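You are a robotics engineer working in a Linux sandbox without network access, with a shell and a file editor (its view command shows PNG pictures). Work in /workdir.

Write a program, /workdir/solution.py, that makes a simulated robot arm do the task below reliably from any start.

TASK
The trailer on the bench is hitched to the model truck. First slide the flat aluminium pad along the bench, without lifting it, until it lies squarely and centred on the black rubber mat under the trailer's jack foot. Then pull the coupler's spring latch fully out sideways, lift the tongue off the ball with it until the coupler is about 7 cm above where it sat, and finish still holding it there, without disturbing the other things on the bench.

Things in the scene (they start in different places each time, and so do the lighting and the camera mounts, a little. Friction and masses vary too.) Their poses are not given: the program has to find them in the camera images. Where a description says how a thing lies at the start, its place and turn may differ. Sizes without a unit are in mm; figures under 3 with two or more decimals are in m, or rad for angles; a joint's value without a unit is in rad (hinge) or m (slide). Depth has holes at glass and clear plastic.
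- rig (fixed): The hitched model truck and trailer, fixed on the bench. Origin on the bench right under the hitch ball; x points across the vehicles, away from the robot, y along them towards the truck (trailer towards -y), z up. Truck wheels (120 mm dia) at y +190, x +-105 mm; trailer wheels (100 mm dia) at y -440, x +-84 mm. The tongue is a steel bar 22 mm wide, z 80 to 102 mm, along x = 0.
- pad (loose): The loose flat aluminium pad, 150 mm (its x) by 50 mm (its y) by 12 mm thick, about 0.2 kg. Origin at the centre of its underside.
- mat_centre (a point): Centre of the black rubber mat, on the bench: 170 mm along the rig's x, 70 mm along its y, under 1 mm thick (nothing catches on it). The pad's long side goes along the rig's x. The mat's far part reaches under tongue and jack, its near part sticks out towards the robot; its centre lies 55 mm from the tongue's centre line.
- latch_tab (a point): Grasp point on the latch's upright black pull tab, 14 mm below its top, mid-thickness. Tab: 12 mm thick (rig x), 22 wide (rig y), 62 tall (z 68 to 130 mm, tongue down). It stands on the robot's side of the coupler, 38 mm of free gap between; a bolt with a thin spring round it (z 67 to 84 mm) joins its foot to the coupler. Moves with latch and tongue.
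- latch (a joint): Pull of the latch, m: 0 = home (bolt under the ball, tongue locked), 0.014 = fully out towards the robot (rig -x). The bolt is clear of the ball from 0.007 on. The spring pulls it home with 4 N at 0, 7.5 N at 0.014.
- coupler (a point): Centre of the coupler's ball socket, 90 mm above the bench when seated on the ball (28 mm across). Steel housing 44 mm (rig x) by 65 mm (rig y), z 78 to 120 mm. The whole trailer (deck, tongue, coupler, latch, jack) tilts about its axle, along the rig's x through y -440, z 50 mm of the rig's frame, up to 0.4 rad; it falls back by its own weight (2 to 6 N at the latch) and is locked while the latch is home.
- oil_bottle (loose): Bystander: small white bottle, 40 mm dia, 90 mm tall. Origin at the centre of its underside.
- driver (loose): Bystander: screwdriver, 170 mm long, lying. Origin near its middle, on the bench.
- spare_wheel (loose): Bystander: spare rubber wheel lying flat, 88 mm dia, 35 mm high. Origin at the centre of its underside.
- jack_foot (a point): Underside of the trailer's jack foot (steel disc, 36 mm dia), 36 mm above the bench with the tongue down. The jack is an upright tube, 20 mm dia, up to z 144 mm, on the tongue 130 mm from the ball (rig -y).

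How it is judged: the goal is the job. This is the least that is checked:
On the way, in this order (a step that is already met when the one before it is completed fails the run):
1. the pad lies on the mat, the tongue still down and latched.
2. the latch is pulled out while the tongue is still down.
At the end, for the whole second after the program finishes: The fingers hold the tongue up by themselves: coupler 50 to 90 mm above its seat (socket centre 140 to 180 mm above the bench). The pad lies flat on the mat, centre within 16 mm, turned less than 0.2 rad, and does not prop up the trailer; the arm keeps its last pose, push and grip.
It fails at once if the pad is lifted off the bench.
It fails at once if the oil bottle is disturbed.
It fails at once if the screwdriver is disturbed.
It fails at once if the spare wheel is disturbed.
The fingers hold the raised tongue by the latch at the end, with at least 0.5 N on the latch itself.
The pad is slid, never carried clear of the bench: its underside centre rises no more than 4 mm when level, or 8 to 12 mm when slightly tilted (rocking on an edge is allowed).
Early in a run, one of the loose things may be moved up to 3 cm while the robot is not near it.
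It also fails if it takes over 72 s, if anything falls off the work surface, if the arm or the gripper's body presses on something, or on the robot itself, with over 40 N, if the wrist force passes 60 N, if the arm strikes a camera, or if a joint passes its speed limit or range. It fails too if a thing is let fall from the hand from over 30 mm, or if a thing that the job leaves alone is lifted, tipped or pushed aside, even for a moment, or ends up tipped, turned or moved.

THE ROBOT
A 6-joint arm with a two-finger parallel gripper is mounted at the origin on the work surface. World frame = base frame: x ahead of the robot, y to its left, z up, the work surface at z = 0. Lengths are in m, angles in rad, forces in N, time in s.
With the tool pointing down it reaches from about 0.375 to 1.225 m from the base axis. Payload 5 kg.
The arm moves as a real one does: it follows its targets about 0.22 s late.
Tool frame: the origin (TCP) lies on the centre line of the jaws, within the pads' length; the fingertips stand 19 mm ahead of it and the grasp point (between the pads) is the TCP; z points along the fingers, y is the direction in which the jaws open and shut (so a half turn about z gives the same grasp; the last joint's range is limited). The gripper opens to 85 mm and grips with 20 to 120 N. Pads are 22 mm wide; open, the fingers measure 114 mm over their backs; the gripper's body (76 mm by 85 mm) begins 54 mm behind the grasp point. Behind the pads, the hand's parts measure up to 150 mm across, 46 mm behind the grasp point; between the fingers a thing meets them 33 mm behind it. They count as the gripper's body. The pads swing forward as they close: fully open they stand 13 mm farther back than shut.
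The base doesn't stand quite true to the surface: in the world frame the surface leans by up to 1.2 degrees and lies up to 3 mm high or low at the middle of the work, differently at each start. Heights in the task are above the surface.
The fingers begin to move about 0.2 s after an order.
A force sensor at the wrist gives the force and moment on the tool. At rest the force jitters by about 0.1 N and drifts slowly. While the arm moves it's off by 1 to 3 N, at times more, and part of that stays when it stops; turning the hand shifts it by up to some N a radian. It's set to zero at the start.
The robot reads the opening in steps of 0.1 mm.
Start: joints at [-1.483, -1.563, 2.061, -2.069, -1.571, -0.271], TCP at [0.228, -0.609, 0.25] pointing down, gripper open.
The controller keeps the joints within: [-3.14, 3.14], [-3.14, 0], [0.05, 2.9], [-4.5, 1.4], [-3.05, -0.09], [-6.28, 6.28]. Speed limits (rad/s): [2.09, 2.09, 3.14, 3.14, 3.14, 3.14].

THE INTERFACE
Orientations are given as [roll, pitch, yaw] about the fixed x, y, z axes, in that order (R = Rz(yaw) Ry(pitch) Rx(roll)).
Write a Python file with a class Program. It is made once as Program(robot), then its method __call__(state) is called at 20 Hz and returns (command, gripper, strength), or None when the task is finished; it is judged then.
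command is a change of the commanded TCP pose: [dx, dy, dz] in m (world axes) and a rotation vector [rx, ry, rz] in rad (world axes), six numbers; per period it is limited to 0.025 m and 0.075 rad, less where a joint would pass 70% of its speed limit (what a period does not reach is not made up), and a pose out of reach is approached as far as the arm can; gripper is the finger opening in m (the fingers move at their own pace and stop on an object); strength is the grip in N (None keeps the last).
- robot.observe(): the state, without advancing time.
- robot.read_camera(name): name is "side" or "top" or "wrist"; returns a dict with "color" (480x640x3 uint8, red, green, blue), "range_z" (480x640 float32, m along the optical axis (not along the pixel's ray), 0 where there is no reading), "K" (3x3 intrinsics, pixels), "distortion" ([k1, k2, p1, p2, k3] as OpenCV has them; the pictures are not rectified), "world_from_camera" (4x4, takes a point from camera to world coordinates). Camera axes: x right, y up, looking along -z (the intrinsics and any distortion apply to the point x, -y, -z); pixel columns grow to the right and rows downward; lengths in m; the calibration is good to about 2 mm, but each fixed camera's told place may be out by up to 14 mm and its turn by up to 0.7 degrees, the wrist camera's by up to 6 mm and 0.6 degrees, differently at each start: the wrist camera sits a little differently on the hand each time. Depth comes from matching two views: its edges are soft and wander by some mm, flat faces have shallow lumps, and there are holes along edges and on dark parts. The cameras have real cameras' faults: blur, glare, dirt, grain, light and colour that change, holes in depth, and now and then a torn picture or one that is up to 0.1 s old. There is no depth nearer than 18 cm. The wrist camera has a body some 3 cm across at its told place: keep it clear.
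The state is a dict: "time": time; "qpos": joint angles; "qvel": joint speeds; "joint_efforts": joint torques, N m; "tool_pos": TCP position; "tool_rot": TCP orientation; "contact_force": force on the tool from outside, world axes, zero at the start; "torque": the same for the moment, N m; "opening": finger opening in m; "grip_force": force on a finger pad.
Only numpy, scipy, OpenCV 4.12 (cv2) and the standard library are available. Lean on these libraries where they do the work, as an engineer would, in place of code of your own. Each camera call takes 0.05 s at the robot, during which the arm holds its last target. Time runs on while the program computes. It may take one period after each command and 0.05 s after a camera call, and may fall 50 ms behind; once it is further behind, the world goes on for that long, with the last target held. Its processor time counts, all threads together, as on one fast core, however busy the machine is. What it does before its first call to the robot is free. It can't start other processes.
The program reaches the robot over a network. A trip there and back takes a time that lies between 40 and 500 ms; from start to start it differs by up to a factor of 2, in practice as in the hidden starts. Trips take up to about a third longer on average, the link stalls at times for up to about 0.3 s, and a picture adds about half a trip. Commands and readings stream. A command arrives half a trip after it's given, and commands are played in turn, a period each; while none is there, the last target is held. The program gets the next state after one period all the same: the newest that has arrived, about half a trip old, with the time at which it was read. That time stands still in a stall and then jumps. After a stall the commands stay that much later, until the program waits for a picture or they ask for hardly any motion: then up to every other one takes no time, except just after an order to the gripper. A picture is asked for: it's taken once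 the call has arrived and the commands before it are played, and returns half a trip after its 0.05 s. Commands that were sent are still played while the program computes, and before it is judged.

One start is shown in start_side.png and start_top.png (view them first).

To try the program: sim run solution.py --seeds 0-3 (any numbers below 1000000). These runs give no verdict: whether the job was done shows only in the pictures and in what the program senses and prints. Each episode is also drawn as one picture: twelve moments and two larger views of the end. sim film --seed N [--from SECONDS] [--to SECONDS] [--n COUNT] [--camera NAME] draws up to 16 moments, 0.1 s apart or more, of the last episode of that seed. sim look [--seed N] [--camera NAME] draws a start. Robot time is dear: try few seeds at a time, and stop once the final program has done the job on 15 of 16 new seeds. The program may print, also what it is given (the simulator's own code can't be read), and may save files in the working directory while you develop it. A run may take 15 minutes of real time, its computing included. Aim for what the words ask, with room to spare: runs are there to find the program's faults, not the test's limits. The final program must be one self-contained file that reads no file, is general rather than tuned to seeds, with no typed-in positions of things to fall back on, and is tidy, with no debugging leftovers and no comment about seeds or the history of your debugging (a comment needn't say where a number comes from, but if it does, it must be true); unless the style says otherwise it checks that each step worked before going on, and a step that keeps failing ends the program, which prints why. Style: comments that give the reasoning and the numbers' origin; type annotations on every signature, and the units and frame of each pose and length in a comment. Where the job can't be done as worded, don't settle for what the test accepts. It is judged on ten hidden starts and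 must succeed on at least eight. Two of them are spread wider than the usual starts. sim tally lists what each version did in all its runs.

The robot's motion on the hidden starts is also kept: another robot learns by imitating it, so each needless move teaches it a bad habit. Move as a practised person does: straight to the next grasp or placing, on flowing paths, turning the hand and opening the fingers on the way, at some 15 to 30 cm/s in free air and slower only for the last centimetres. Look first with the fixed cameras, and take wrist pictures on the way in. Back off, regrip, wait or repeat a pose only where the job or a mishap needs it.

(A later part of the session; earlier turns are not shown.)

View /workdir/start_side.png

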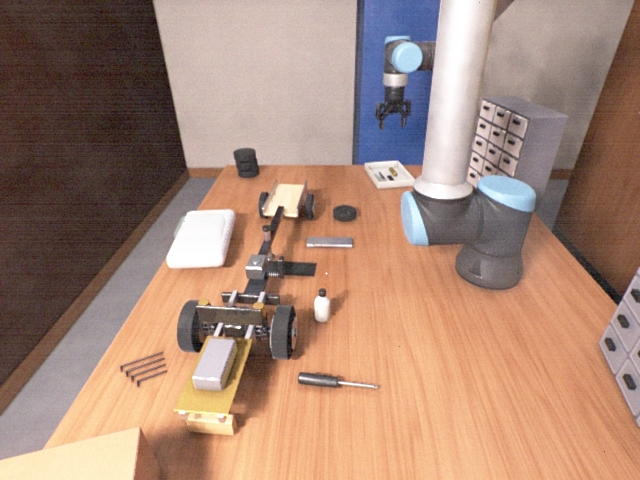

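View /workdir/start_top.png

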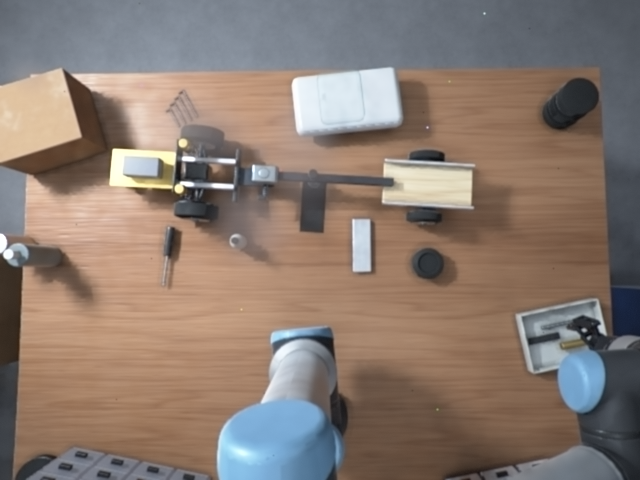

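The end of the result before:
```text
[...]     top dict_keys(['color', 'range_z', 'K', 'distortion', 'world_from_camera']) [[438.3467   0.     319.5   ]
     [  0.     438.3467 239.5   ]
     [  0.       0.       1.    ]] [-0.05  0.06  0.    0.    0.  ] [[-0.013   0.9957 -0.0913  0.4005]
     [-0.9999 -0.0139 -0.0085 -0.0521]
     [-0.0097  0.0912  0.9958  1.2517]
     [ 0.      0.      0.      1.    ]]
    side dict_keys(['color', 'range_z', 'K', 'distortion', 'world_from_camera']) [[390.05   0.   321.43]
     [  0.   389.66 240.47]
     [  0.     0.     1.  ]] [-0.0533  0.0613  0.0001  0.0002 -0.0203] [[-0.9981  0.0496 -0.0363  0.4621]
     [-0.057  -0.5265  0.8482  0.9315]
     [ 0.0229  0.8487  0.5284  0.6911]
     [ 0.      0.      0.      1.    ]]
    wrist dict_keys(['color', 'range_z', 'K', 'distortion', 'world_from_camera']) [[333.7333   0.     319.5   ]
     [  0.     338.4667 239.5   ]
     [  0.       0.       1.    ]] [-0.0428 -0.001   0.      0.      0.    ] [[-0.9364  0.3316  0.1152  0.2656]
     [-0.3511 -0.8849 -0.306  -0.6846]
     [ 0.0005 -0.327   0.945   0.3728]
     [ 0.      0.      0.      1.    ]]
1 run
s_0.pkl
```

```bash
cd /workdir; cat > lib.py <<'E'
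import numpy as np, cv2, pickle
np.set_printoptions(precision=4,suppress=True,linewidth=150)
def cloud(c):
    v,u=np.mgrid[0:480,0:640]
    n=cv2.undistortPoints(np.stack([u,v],-1).reshape(-1,1,2).astype(np.float32),c['K'],np.array(c['distortion'])).reshape(480,640,2)
    z=c['range_z']; p=np.stack([n[...,0]*z,-n[...,1]*z,-z],-1)
    T=c['world_from_camera']; return p@T[:3,:3].T+T[:3,3], z>0
def proj(c,P):
    T=c['world_from_camera']; p=(P-T[:3,3])@T[:3,:3]*[1,-1,-1]
    uv,_=cv2.projectPoints(p.reshape(-1,1,3),np.zeros(3),np.zeros(3),c['K'],np.array(c['distortion']))
    return uv.reshape(P.shape[:-1]+(2,))
def hmap(c,lo=-.02,hi=.15):
    P,ok=cloud(c); h=cv2.applyColorMap(np.clip((P[...,2]-lo)/(hi-lo)*255,0,255).astype(np.uint8),cv2.COLORMAP_TURBO); h[~ok]=0; return h
E
python3 -c "
from lib import *
d=pickle.load(open('data/s_0.pkl','rb'))
rows=[np.hstack([d[n]['color'][...,::-1],hmap(d[n])]) for n in ('top','side','wrist')]
cv2.imwrite('m.png',np.vstack(rows))
P,ok=cloud(d['top'])
for u,v in [(362,245),(312,210),(263,174),(428,263),(237,241),(430,185),(300,280),(500,280),(100,280)]: print(u,v,P[v,u])
"
```

View /workdir/m.png

```text
362 245 [ 0.4973 -0.1625  0.0054]
312 210 [ 0.5998 -0.0211  0.0078]
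263 174 [0.7084 0.1203 0.0038]
428 263 [ 0.4436 -0.3508 -0.002 ]
237 241 [0.5136 0.1947 0.0063]
430 185 [ 0.65   -0.3416  0.0914]
300 280 [0.4003 0.0154 0.0028]
500 280 [ 0.3921 -0.555  -0.0006]
100 280 [0.4067 0.5864 0.0126]
```

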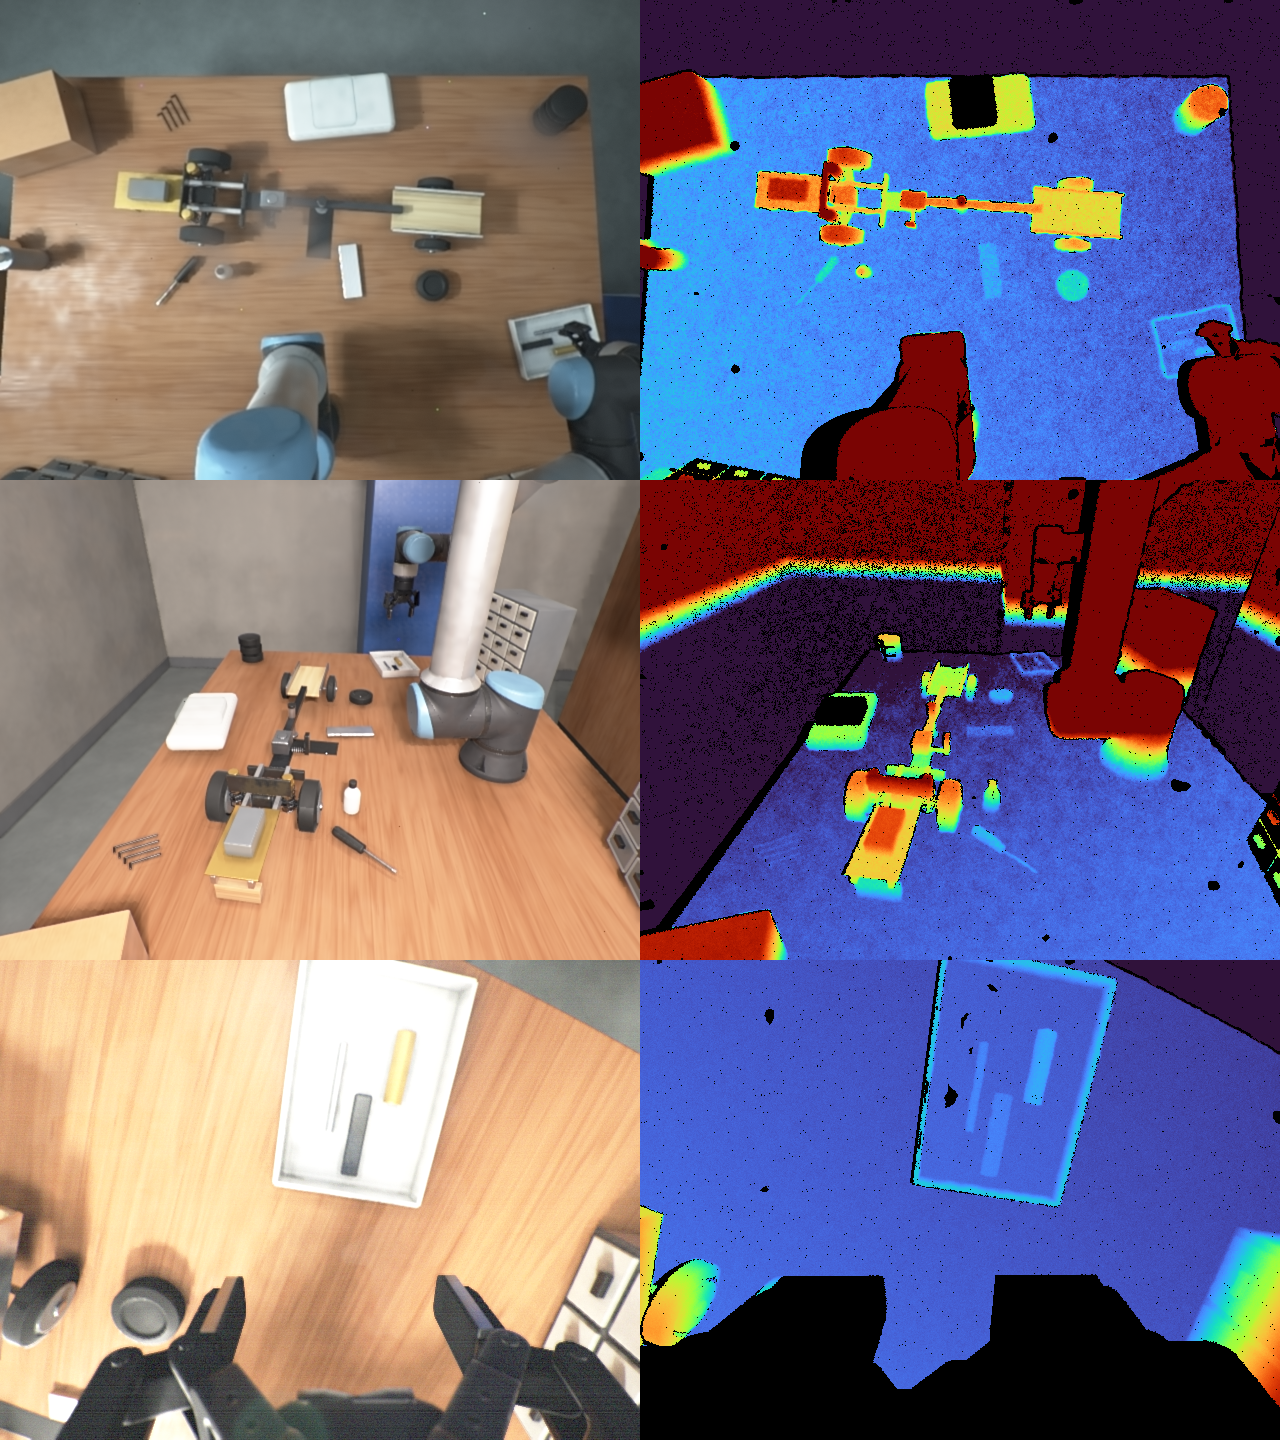

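```bash
cd /workdir; cat > per0.py <<'E'
import numpy as np, cv2
from scipy.spatial.transform import Rotation as Rot
def cloud(c,step=1):
    v,u=np.mgrid[0:480:step,0:640:step]
    n=cv2.undistortPoints(np.stack([u,v],-1).reshape(-1,1,2).astype(np.float32),c['K'],np.array(c['distortion'])).reshape(u.shape+(2,))
    z=c['range_z'][::step,::step]; p=np.stack([n[...,0]*z,-n[...,1]*z,-z],-1)[z>0]
    T=c['world_from_camera']; return p@T[:3,:3].T+T[:3,3]
def plane(P):
    Q=P[(abs(P[:,2])<.04)][::7]; A=np.c_[Q[:,:2],np.ones(len(Q))]; k=np.array([0,0,np.median(Q[:,2])])
    for t in (.02,.01,.006,.004,.004):
        m=abs(Q[:,2]-A@k)<t; k=np.linalg.lstsq(A[m],Q[m,2],rcond=None)[0]
    return k
C=.004; X0,Y0=.25,-.7; NX,NY=175,350
def heights(P,k):
    h=P[:,2]-P[:,:2]@k[:2]-k[2]
    i=np.round((P[:,0]-X0)/C).astype(int); j=np.round((P[:,1]-Y0)/C).astype(int)
    m=(i>=0)&(i<NX)&(j>=0)&(j<NY)&(h<.17)&(h>-.02)
    H=np.full((NX,NY),np.nan,np.float32); np.fmax.at(H,(i[m],j[m]),h[m]); return H
def match(F,boxes,yaws,half,mask=None):
    n=np.array([int(half[0]/C),int(half[1]/C)]); gx,gy=np.mgrid[-n[0]:n[0]+1,-n[1]:n[1]+1]*C
    Fp=cv2.copyMakeBorder(F,n[0],n[0],n[1],n[1],cv2.BORDER_CONSTANT,value=0); best=(-1e9,)
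    for a in yaws:
        x=np.cos(a)*gx+np.sin(a)*gy; y=-np.sin(a)*gx+np.cos(a)*gy; T=np.zeros(x.shape,np.float32)
        for x0,x1,y0,y1,w in boxes: T[(x>x0)&(x<x1)&(y>y0)&(y<y1)]=w
        S=cv2.matchTemplate(Fp,T,cv2.TM_CCORR)/T.clip(0).sum()
        if mask is not None: S[~mask]=-9
        i,j=np.unravel_index(S.argmax(),S.shape)
        if S[i,j]>best[0]: best=(S[i,j],X0+i*C,Y0+j*C,a)
    return best
RIG=[(-.045,.045,-.30,.035,-1),(-.011,.011,-.32,0,1),(-.022,.022,-.032,.032,1),(-.118,-.092,.14,.24,1),(.092,.118,.14,.24,1),(-.094,-.074,-.48,-.40,1),(.074,.094,-.48,-.40,1)]
PAD=[(-.09,.09,-.04,.04,-1),(-.075,.075,-.025,.025,1)]
def coarse(c):
    P=cloud(c); P=P[(P[:,0]>.25)&(P[:,0]<.95)&(abs(P[:,1])<.7)]; k=plane(P); H=heights(P,k)
    rig=match((H>.06).astype(np.float32),RIG,np.arange(-.4,.41,.02),(.3,.52))
    pad=match(((H>.007)&(H<.022)).astype(np.float32),PAD,np.arange(-1.57,1.57,.1),(.1,.1))
    return k,H,rig,pad
E
python3 -c "
from lib import *
import per0,time
d=pickle.load(open('data/s_0.pkl','rb'))
t=time.time();k,H,rig,pad=per0.coarse(d['top']);print(time.time()-t,k,rig,pad)
for n in ('side','wrist'): print(per0.plane(per0.cloud(d[n])))
"
cat > rec1.py <<'E'
import numpy as np, pickle, glob, sys
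E
cat per0.py >> rec1.py; cat >> rec1.py <<'E'
def down(yaw): return Rot.from_euler('xyz',[np.pi,0,yaw])
class Program:
    def __init__(s, robot):
        s.r=robot; s.g=s.run(); s.log=[]; s.open=.085; s.d={}
    def __call__(s, st):
        s.st=st
        try: c=next(s.g)
        except StopIteration:
            s.d['log']=s.log
            pickle.dump(s.d,open('data/r_%d.pkl'%int(s.d['top']['color'].sum()%100000),'wb')); return None
        s.log.append((st,s.p.copy(),s.R.as_matrix(),s.open))
        return c,s.open,20
    def move(s,p,R,T):
        p0,R0=s.p.copy(),s.R; w=(R*R0.inv()).as_rotvec(); n=int(T*20)
        for i in range(1,n+1):
            u=i/n; u=u*u*(3-2*u); q=p0+(np.array(p)-p0)*u; Q=Rot.from_rotvec(w*u)*R0
            c=np.r_[q-s.p,(Q*s.R.inv()).as_rotvec()]; s.p,s.R=q,Q; yield c
    def wait(s,T):
        for i in range(int(T*20)): yield np.zeros(6)
    def snap(s,n):
        s.d[n]=s.r.read_camera('wrist'); s.d[n]['st']=s.r.observe()
    def run(s):
        s.p=np.array(s.st['tool_pos']); s.R=Rot.from_euler('xyz',s.st['tool_rot'])
        s.d['top']=s.r.read_camera('top'); s.d['side']=s.r.read_camera('side'); s.snap('w0')
        k,H,rig,pad=coarse(s.d['top']); print(k,rig,pad)
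        def inrig(x,y,z,f=rig): a=f[3]; return np.array([f[1]+np.cos(a)*x-np.sin(a)*y,f[2]+np.sin(a)*x+np.cos(a)*y,z])
        yield from s.move(inrig(-.035,0,.16,pad),down(pad[3]+np.pi),3); yield from s.wait(.5); s.snap('w1')
        yield from s.move(inrig(-.035,0,.10,pad),down(pad[3]+np.pi),.7); yield from s.wait(.5); s.snap('w2')
        yield from s.move(inrig(-.11,-.13,.10),down(rig[3]+np.pi),1.2); yield from s.wait(.5); s.snap('w3')
        yield from s.move(inrig(-.11,-.06,.19),down(rig[3]+np.pi),1); yield from s.wait(.5); s.snap('w4')
        yield from s.move(inrig(-.07,0,.19),down(rig[3]+np.pi),.7); yield from s.wait(.5); s.snap('w5')
E
sim run rec1.py --seeds 0-5; ls data
```

```text
0.3988606929779053 [-0.0038  0.0131  0.0085] (np.float32(0.8496793), np.float64(0.614), np.float64(0.07600000000000007), np.float64(-0.07999999999999974)) (np.float32(0.816631), np.float64(0.426), np.float64(-0.12399999999999989), np.float64(0.13000000000000145))
[-0.0106  0.015  -0.0036]
[0.0071 0.0128 0.0024]
seed 0: ran (11.99 s, 0.22 s of it while the program computed)
  peaks (forces smoothed over 0.04 s; joint_speed as a share of its limit): {'wrist_N': 0.71, 'joint_speed': 0.4}
  printed:
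    [-0.00384784  0.0131034   0.00846467] (np.float32(0.8496793), np.float64(0.614), np.float64(0.07600000000000007), np.float64(-0.07999999999999974)) (np.float32(0.816631), np.float64(0.426), np.float64(-0.12399999999999989), np.float64(0.13000000000000145))
seed 1: ran (11.84 s, 0.23 s of it while the program computed)
  peaks (forces smoothed over 0.04 s; joint_speed as a share of its limit): {'wrist_N': 0.74, 'joint_speed': 0.43}
  printed:
    [-0.01987183  0.00922008  0.00127379] (np.float32(0.83409715), np.float64(0.6859999999999999), np.float64(0.08400000000000007), np.float64(0.0800000000000004)) (np.float32(0.78741866), np.float64(0.526), np.float64(-0.19199999999999995), np.float64(0.03000000000000136))
seed 2: ran (12.11 s, 0.25 s of it while the program computed)
  peaks (forces smoothed over 0.04 s; joint_speed as a share of its limit): {'wrist_N': 0.69, 'joint_speed': 0.51}
  printed:
    [0.00749741 0.01623313 0.00245958] (np.float32(0.8222425), np.float64(0.6779999999999999), np.float64(0.07600000000000007), np.float64(-0.05999999999999972)) (np.float32(0.8272138), np.float64(0.486), np.float64(-0.1479999999999999), np.float64(-0.4699999999999991))
seed 3: ran (12.08 s, 0.3 s of it while the program computed)
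  peaks (forces smoothed over 0.04 s; joint_speed as a share of its limit): {'wrist_N': 0.73, 'joint_speed': 0.46}
  printed:
    [ 0.01727199 -0.00204026 -0.0043495 ] (np.float32(0.83408886), np.float64(0.618), np.float64(0.10400000000000009), np.float64(0.02000000000000035)) (np.float32(0.80942184), np.float64(0.438), np.float64(-0.16399999999999992), np.float64(-0.2699999999999989))
seed 4: ran (12.2 s, 0.23 s of it while the program computed)
  peaks (forces smoothed over 0.04 s; joint_speed as a share of its limit): {'wrist_N': 0.73, 'joint_speed': 0.46}
  printed:
    [-0.01653804 -0.00239691 -0.00028068] (np.float32(0.8185151), np.float64(0.614), np.float64(0.06000000000000005), np.float64(-0.07999999999999974)) (np.float32(0.85287833), np.float64(0.41800000000000004), np.float64(-0.19599999999999995), np.float64(-0.369999999999999))
seed 5: ran (11.82 s, 0.28 s of it while the program computed)
  peaks (forces smoothed over 0.04 s; joint_speed as a share of its limit): {'wrist_N': 0.74, 'joint_speed': 0.51}
  printed:
    [-0.00161404  0.01748406 -0.00569166] (np.float32(0.8331814), np.float64(0.634), np.float64(0.19200000000000006), np.float64(-0.0399999999999997)) (np.float32(0.8358209), np.float64(0.438), np.float64(-0.06799999999999995), np.float64(-0.369999999999999))
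seed 0 drawn, picture: /workdir/pics/film_7_0.png
seed 1 drawn, picture: /workdir/pics/film_7_1.png
seed 2 drawn, picture: /workdir/pics/film_7_2.png
seed 3 drawn, picture: /workdir/pics/film_7_3.png
seed 4 drawn, picture: /workdir/pics/film_7_4.png
seed 5 drawn, picture: /workdir/pics/film_7_5.png
6 run
r_32850.pkl
r_41823.pkl
r_56349.pkl
r_75173.pkl
r_8326.pkl
r_86866.pkl
s_0.pkl
```

```bash
cd /workdir; python3 -c "
from lib import *
import glob,os,per0
fs=sorted(glob.glob('data/r_*'),key=os.path.getmtime)
D=[pickle.load(open(f,'rb')) for f in fs]
cv2.imwrite('m.png',np.vstack([np.hstack([d[n]['color'][...,::-1] for n in ('w1','w3','w4')]) for d in D[:3]]+[np.hstack([hmap(D[2][n]) for n in ('w1','w3','w4')])]))
cv2.imwrite('m2.png',np.vstack([np.hstack([d[n]['color'][...,::-1] for n in ('w0','w2','w5')]) for d in D[3:]]+[np.hstack([hmap(D[5][n]) for n in ('w0','w2','w5')])]))
from scipy.spatial.transform import Rotation as Rot
for f,d in zip(fs,D):
  print(f)
  for n in ('top','side','w0','w1','w2','w3','w4','w5'):
    P=per0.cloud(d[n]); k=per0.plane(P[P[:,0]<.95]); s=''
    if n[0]=='w':
      st=d[n]['st'];R=Rot.from_euler('xyz',st['tool_rot']).as_matrix();T=d[n]['world_from_camera']
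      s=(R.T@(T[:3,3]-st['tool_pos']),Rot.from_matrix(R.T@T[:3,:3]).as_euler('xyz'),st['contact_force'])
    print(n,k[:2],round(k@[.5,-.1,1],4),s)
  print(D[0]['log'][-1][0]['tool_pos']-D[0]['log'][-1][1])
"
```

View /workdir/m.png

View /workdir/m2.png

```text
data/r_8326.pkl
top [-0.0037  0.013 ] 0.0052 
side [-0.0107  0.016 ] -0.0109 
w0 [0.0071 0.0128] 0.0047 (array([ 0.0843, -0.0083, -0.1224]), array([2.8084, 0.0005, 1.5709]), array([ 0.0516, -0.1102,  0.0928]))
w1 [0.0034 0.0034] 0.0018 (array([ 0.0843, -0.0083, -0.1224]), array([2.8084, 0.0005, 1.5707]), array([ 4.845 , -9.212 , -0.0809]))
w2 [0.0033 0.0034] 0.0019 (array([ 0.0843, -0.0083, -0.1225]), array([2.8084, 0.0005, 1.5709]), array([ 4.8923, -9.0758, -0.1456]))
w3 [0.0024 0.0031] 0.0023 (array([ 0.0843, -0.0083, -0.1224]), array([2.8084, 0.0005, 1.5708]), array([  4.2016, -10.5087,  -0.0829]))
w4 [0.002  0.0032] 0.0025 (array([ 0.0843, -0.0083, -0.1223]), array([2.8084, 0.0005, 1.5709]), array([  4.026 , -10.5164,   0.0554]))
w5 [0.0017 0.003 ] 0.0029 (array([ 0.0843, -0.0083, -0.1224]), array([2.8084, 0.0005, 1.5709]), array([  4.4143, -10.6402,   0.0848]))
[-0.0005 -0.0007  0.    ]
data/r_32850.pkl
top [ 0.0172 -0.002 ] 0.0046 
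side [ 0.0224 -0.0057] 0.0092 
w0 [0.0234 0.0068] 0.0004 (array([ 0.0842, -0.0083, -0.1224]), array([2.8083, 0.0005, 1.5709]), array([-0.0192,  0.122 , -0.0204]))
w1 [0.0225 0.0009] -0.0016 (array([ 0.0843, -0.0083, -0.1224]), array([2.8084, 0.0005, 1.5707]), array([-0.8774, -2.5625,  0.0105]))
w2 [0.0226 0.0009] -0.0016 (array([ 0.0843, -0.0083, -0.1225]), array([2.8084, 0.0005, 1.5709]), array([-0.6307, -2.3859, -0.0363]))
w3 [0.0242 0.0018] -0.0013 (array([ 0.0843, -0.0083, -0.1224]), array([2.8084, 0.0005, 1.571 ]), array([-0.6342, -2.3346, -0.419 ]))
w4 [0.0238 0.0019] -0.0011 (array([ 0.0843, -0.0083, -0.1224]), array([2.8084, 0.0005, 1.5709]), array([-0.3761, -2.3141, -0.0953]))
w5 [0.0235 0.0018] -0.001 (array([ 0.0843, -0.0083, -0.1224]), array([2.8084, 0.0005, 1.5709]), array([-0.292 , -2.1817, -0.2701]))
[-0.0005 -0.0007  0.    ]
data/r_86866.pkl
top [0.0075 0.0163] 0.0046 
side [0.012  0.0187] -0.011 
w0 [-0.0008  0.0089] -0.007 (array([ 0.0843, -0.0083, -0.1224]), array([2.8084, 0.0005, 1.5709]), array([ 0.1616, -0.1321, -0.0143]))
w1 [0.0068 0.0187] -0.0034 (array([ 0.0843, -0.0083, -0.1224]), array([2.8084, 0.0005, 1.5706]), array([-3.0187,  0.0197,  0.2702]))
w2 [0.0069 0.0187] -0.0033 (array([ 0.0843, -0.0083, -0.1225]), array([2.8084, 0.0005, 1.5709]), array([-3.1553,  0.4317,  0.4088]))
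w3 [0.0052 0.0194] -0.004 (array([ 0.0843, -0.0083, -0.1224]), array([2.8083, 0.0005, 1.5711]), array([-2.761 , -0.2907,  0.069 ]))
w4 [0.0047 0.0194] -0.0045 (array([ 0.0842, -0.0083, -0.1224]), array([2.8084, 0.0004, 1.5709]), array([-2.5444, -0.3383, -0.1401]))
w5 [0.0048 0.0194] -0.0048 (array([ 0.0843, -0.0084, -0.1224]), array([2.8084, 0.0005, 1.5709]), array([-2.6895, -0.6249, -0.0312]))
[-0.0005 -0.0007  0.    ]
data/r_75173.pkl
top [-0.0201  0.009 ] -0.0096 
side [-0.022  -0.0035] -0.0051 
w0 [-0.0149 -0.0011] 0.0007 (array([ 0.0843, -0.0083, -0.1224]), array([2.8084, 0.0005, 1.5709]), array([ 0.0128, -0.024 ,  0.0644]))
w1 [-0.0132 -0.003 ] -0.0005 (array([ 0.0843, -0.0083, -0.1224]), array([2.8084, 0.0005, 1.5706]), array([-6.992 ,  2.2779, -0.0919]))
w2 [-0.0132 -0.003 ] -0.0006 (array([ 0.0843, -0.0083, -0.1225]), array([2.8084, 0.0005, 1.5709]), array([-6.7778,  2.2768, -0.0369]))
w3 [-0.0123 -0.0026] -0.0006 (array([ 0.0843, -0.0083, -0.1224]), array([2.8084, 0.0005, 1.5709]), array([-7.0259,  1.9754,  0.2611]))
w4 [-0.0127 -0.0027] -0.0005 (array([ 0.0843, -0.0083, -0.1224]), array([2.8084, 0.0004, 1.5709]), array([-7.0099,  1.7582, -0.1064]))
w5 [-0.0127 -0.0027] -0.0005 (array([ 0.0843, -0.0083, -0.1224]), array([2.8084, 0.0005, 1.5709]), array([-6.5535,  1.9151,  0.104 ]))
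[-0.0005 -0.0007  0.    ]
data/r_41823.pkl
top [-0.0017  0.0174] -0.0083 
side [0.0016 0.0223] -0.0053 
w0 [-0.0009  0.0132] -0.0074 (array([ 0.0843, -0.0083, -0.1224]), array([2.8084, 0.0005, 1.5709]), array([-0.101 ,  0.1069,  0.0734]))
w1 [0.0009 0.0188] -0.0059 (array([ 0.0842, -0.0083, -0.1224]), array([2.8084, 0.0005, 1.5707]), array([ 3.3019, -3.6912,  0.1408]))
w2 [0.0011 0.0188] -0.006 (array([ 0.0843, -0.0083, -0.1225]), array([2.8084, 0.0005, 1.5709]), array([ 3.5067, -3.747 , -0.1827]))
w3 [0.0008 0.0191] -0.0063 (array([ 0.0843, -0.0083, -0.1224]), array([2.8084, 0.0005, 1.5711]), array([ 3.3479, -2.8303, -0.0004]))
w4 [0.0005 0.0191] -0.0064 (array([ 0.0842, -0.0083, -0.1224]), array([2.8083, 0.0005, 1.5709]), array([ 3.3397, -2.5999,  0.0218]))
w5 [0.0003 0.0191] -0.0065 (array([ 0.0843, -0.0083, -0.1224]), array([2.8083, 0.0005, 1.5709]), array([ 3.3546, -2.6636, -0.0172]))
[-0.0005 -0.0007  0.    ]
data/r_56349.pkl
top [-0.0163 -0.0024] -0.0084 
side [-0.0181  0.0021] -0.0101 
w0 [-0.0103 -0.0036] -0.0032 (array([ 0.0843, -0.0083, -0.1224]), array([2.8083, 0.0005, 1.5709]), array([0.0394, 0.0661, 0.2028]))
w1 [-0.0087 -0.0066] -0.0038 (array([ 0.0843, -0.0083, -0.1224]), array([2.8084, 0.0005, 1.5707]), array([ 3.2289,  5.0295, -0.1902]))
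w2 [-0.0087 -0.0065] -0.0036 (array([ 0.0843, -0.0083, -0.1225]), array([2.8084, 0.0005, 1.5709]), array([ 3.0137,  5.0747, -0.0954]))
w3 [-0.0074 -0.0057] -0.0035 (array([ 0.0843, -0.0083, -0.1224]), array([2.8084, 0.0004, 1.5711]), array([ 2.4649,  4.9202, -0.3782]))
w4 [-0.0079 -0.0055] -0.0037 (array([ 0.0843, -0.0083, -0.1224]), array([2.8083, 0.0005, 1.5709]), array([2.0305, 4.8894, 0.108 ]))
w5 [-0.008  -0.0055] -0.0038 (array([ 0.0843, -0.0084, -0.1224]), array([2.8084, 0.0004, 1.5709]), array([ 2.2229,  5.0515, -0.0161]))
[-0.0005 -0.0007  0.    ]
```

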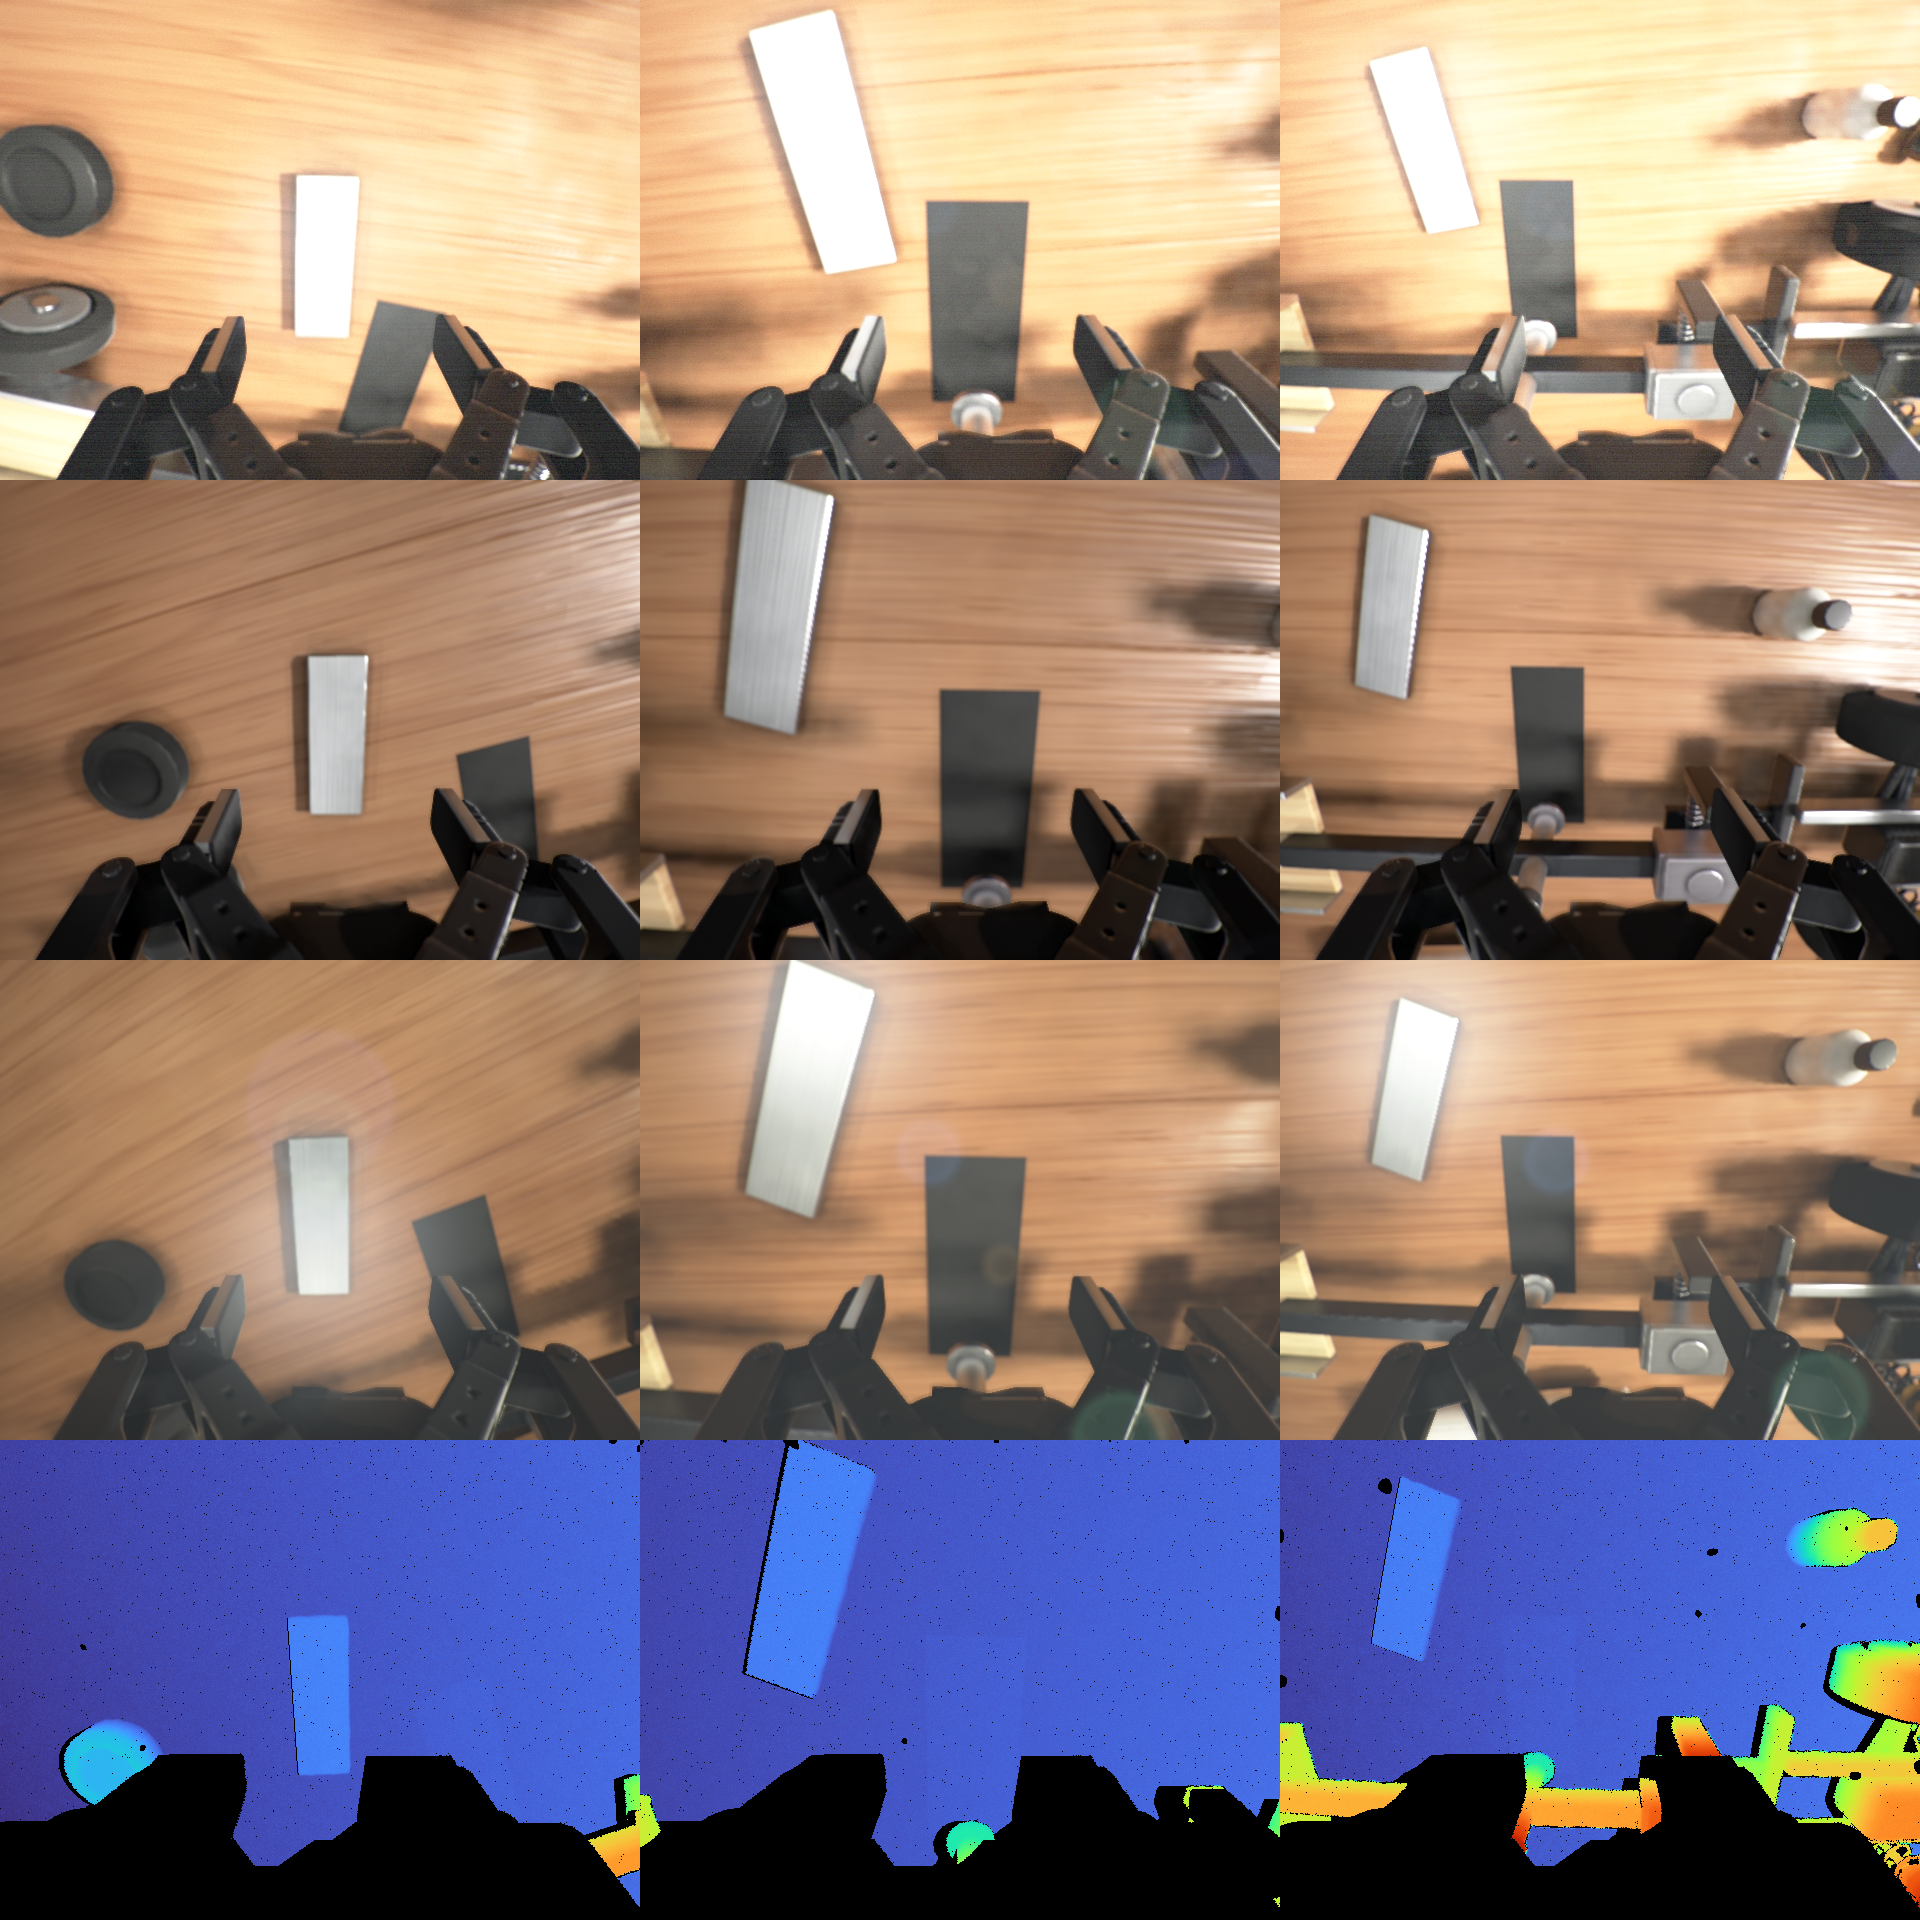

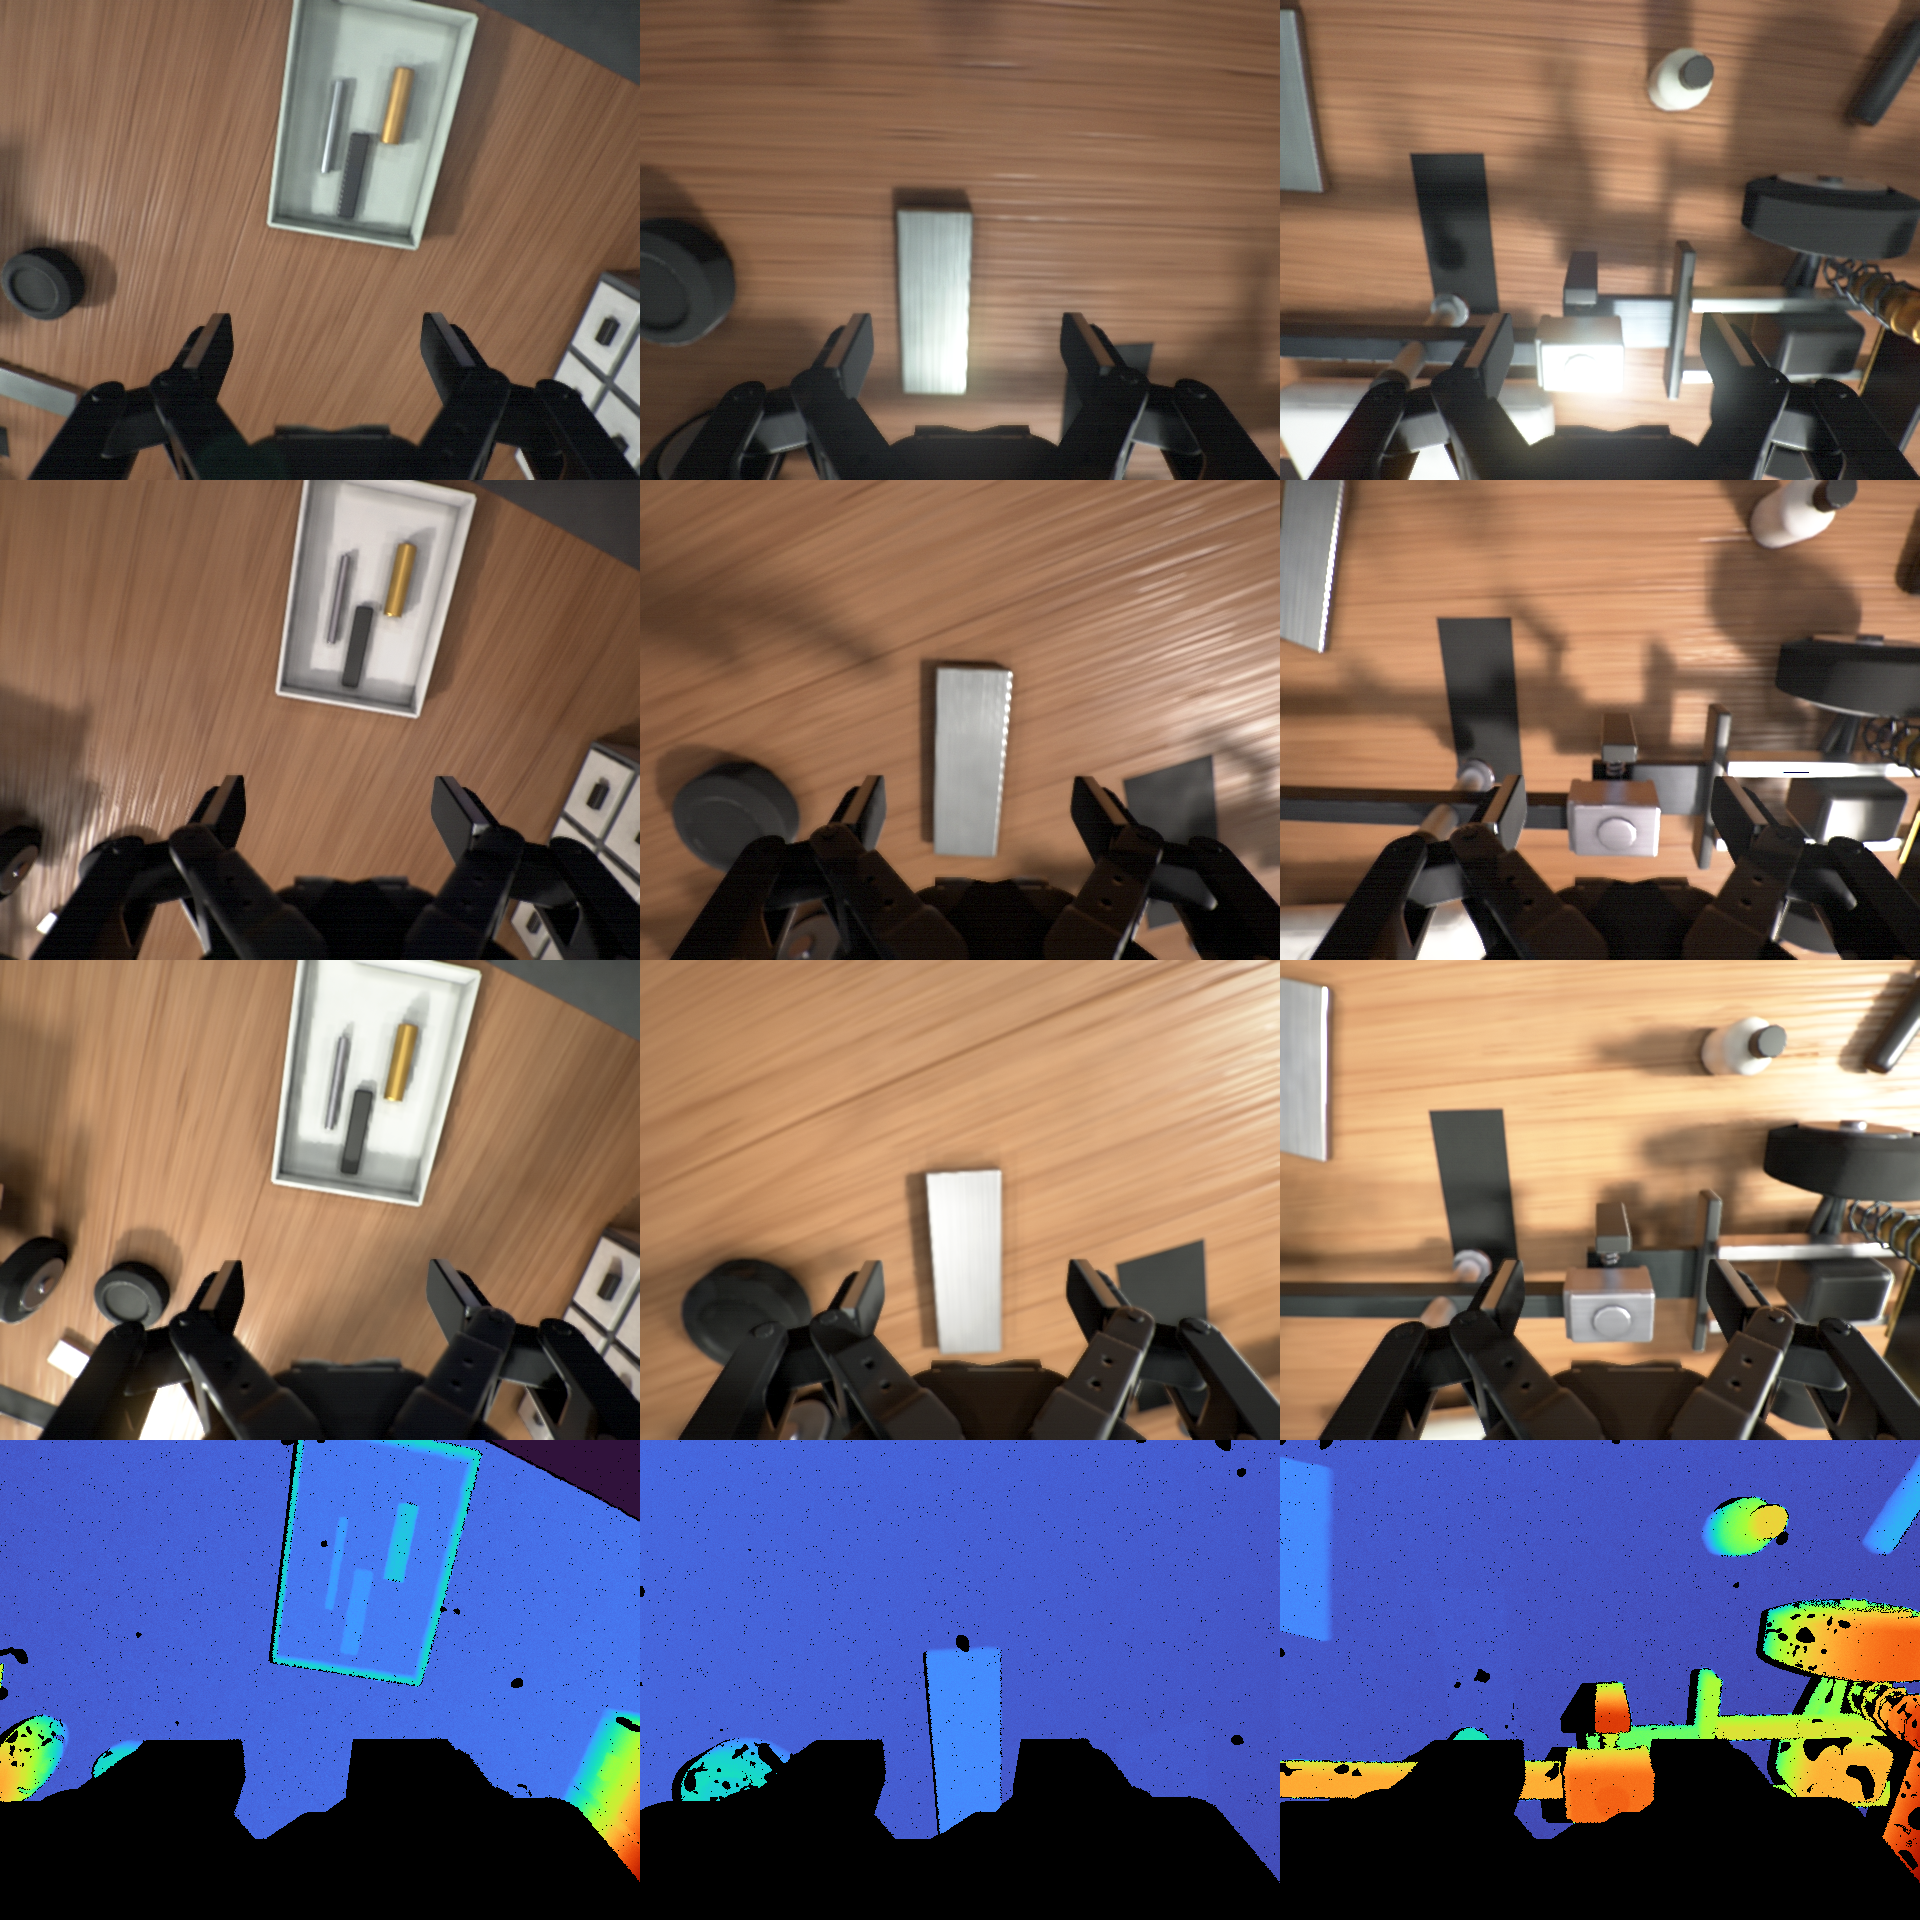

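```bash
cd /workdir; cat > z.py <<'E'
from lib import *
import glob,os
from scipy.spatial.transform import Rotation as Rot
fs=sorted(glob.glob('data/r_*'),key=os.path.getmtime)
D=[pickle.load(open(f,'rb')) for f in fs]
rows=[]
for d in D:
    c=d['w0']; st=c['st']; R=Rot.from_euler('xyz',st['tool_rot']).as_matrix(); h=st['opening']/2
    row=[]
    for s,x0 in ((-1,170),(1,400)):
        im=cv2.resize(c['color'][280:400,x0:x0+100,::-1],None,fx=4,fy=4,interpolation=cv2.INTER_CUBIC)
        im=(255*(im/255.)**.7).astype(np.uint8)
        m=cv2.resize((c['range_z'][280:400,x0:x0+100]>0).astype(np.uint8),None,fx=4,fy=4,interpolation=cv2.INTER_NEAREST)
        cs,_=cv2.findContours(m,cv2.RETR_EXTERNAL,cv2.CHAIN_APPROX_NONE); cv2.drawContours(im,cs,-1,(255,0,0),1)
        for s in (-1,1):
          P=np.array([[.011,s*h,.006],[-.011,s*h,.006],[-.011,s*h,-.0315],[.011,s*h,-.0315]])
          uv=(proj(c,P@R.T+st['tool_pos'])-[x0,280]+.5)*4-.5
          cv2.polylines(im,[uv.astype(np.int32)],True,(0,255,0),1)
        row.append(im)
    rows.append(np.hstack(row))
cv2.imwrite('m.png',np.vstack([np.hstack(rows[i:i+2]) for i in (0,2,4)]))
E
python3 z.py
```

View /workdir/m.png

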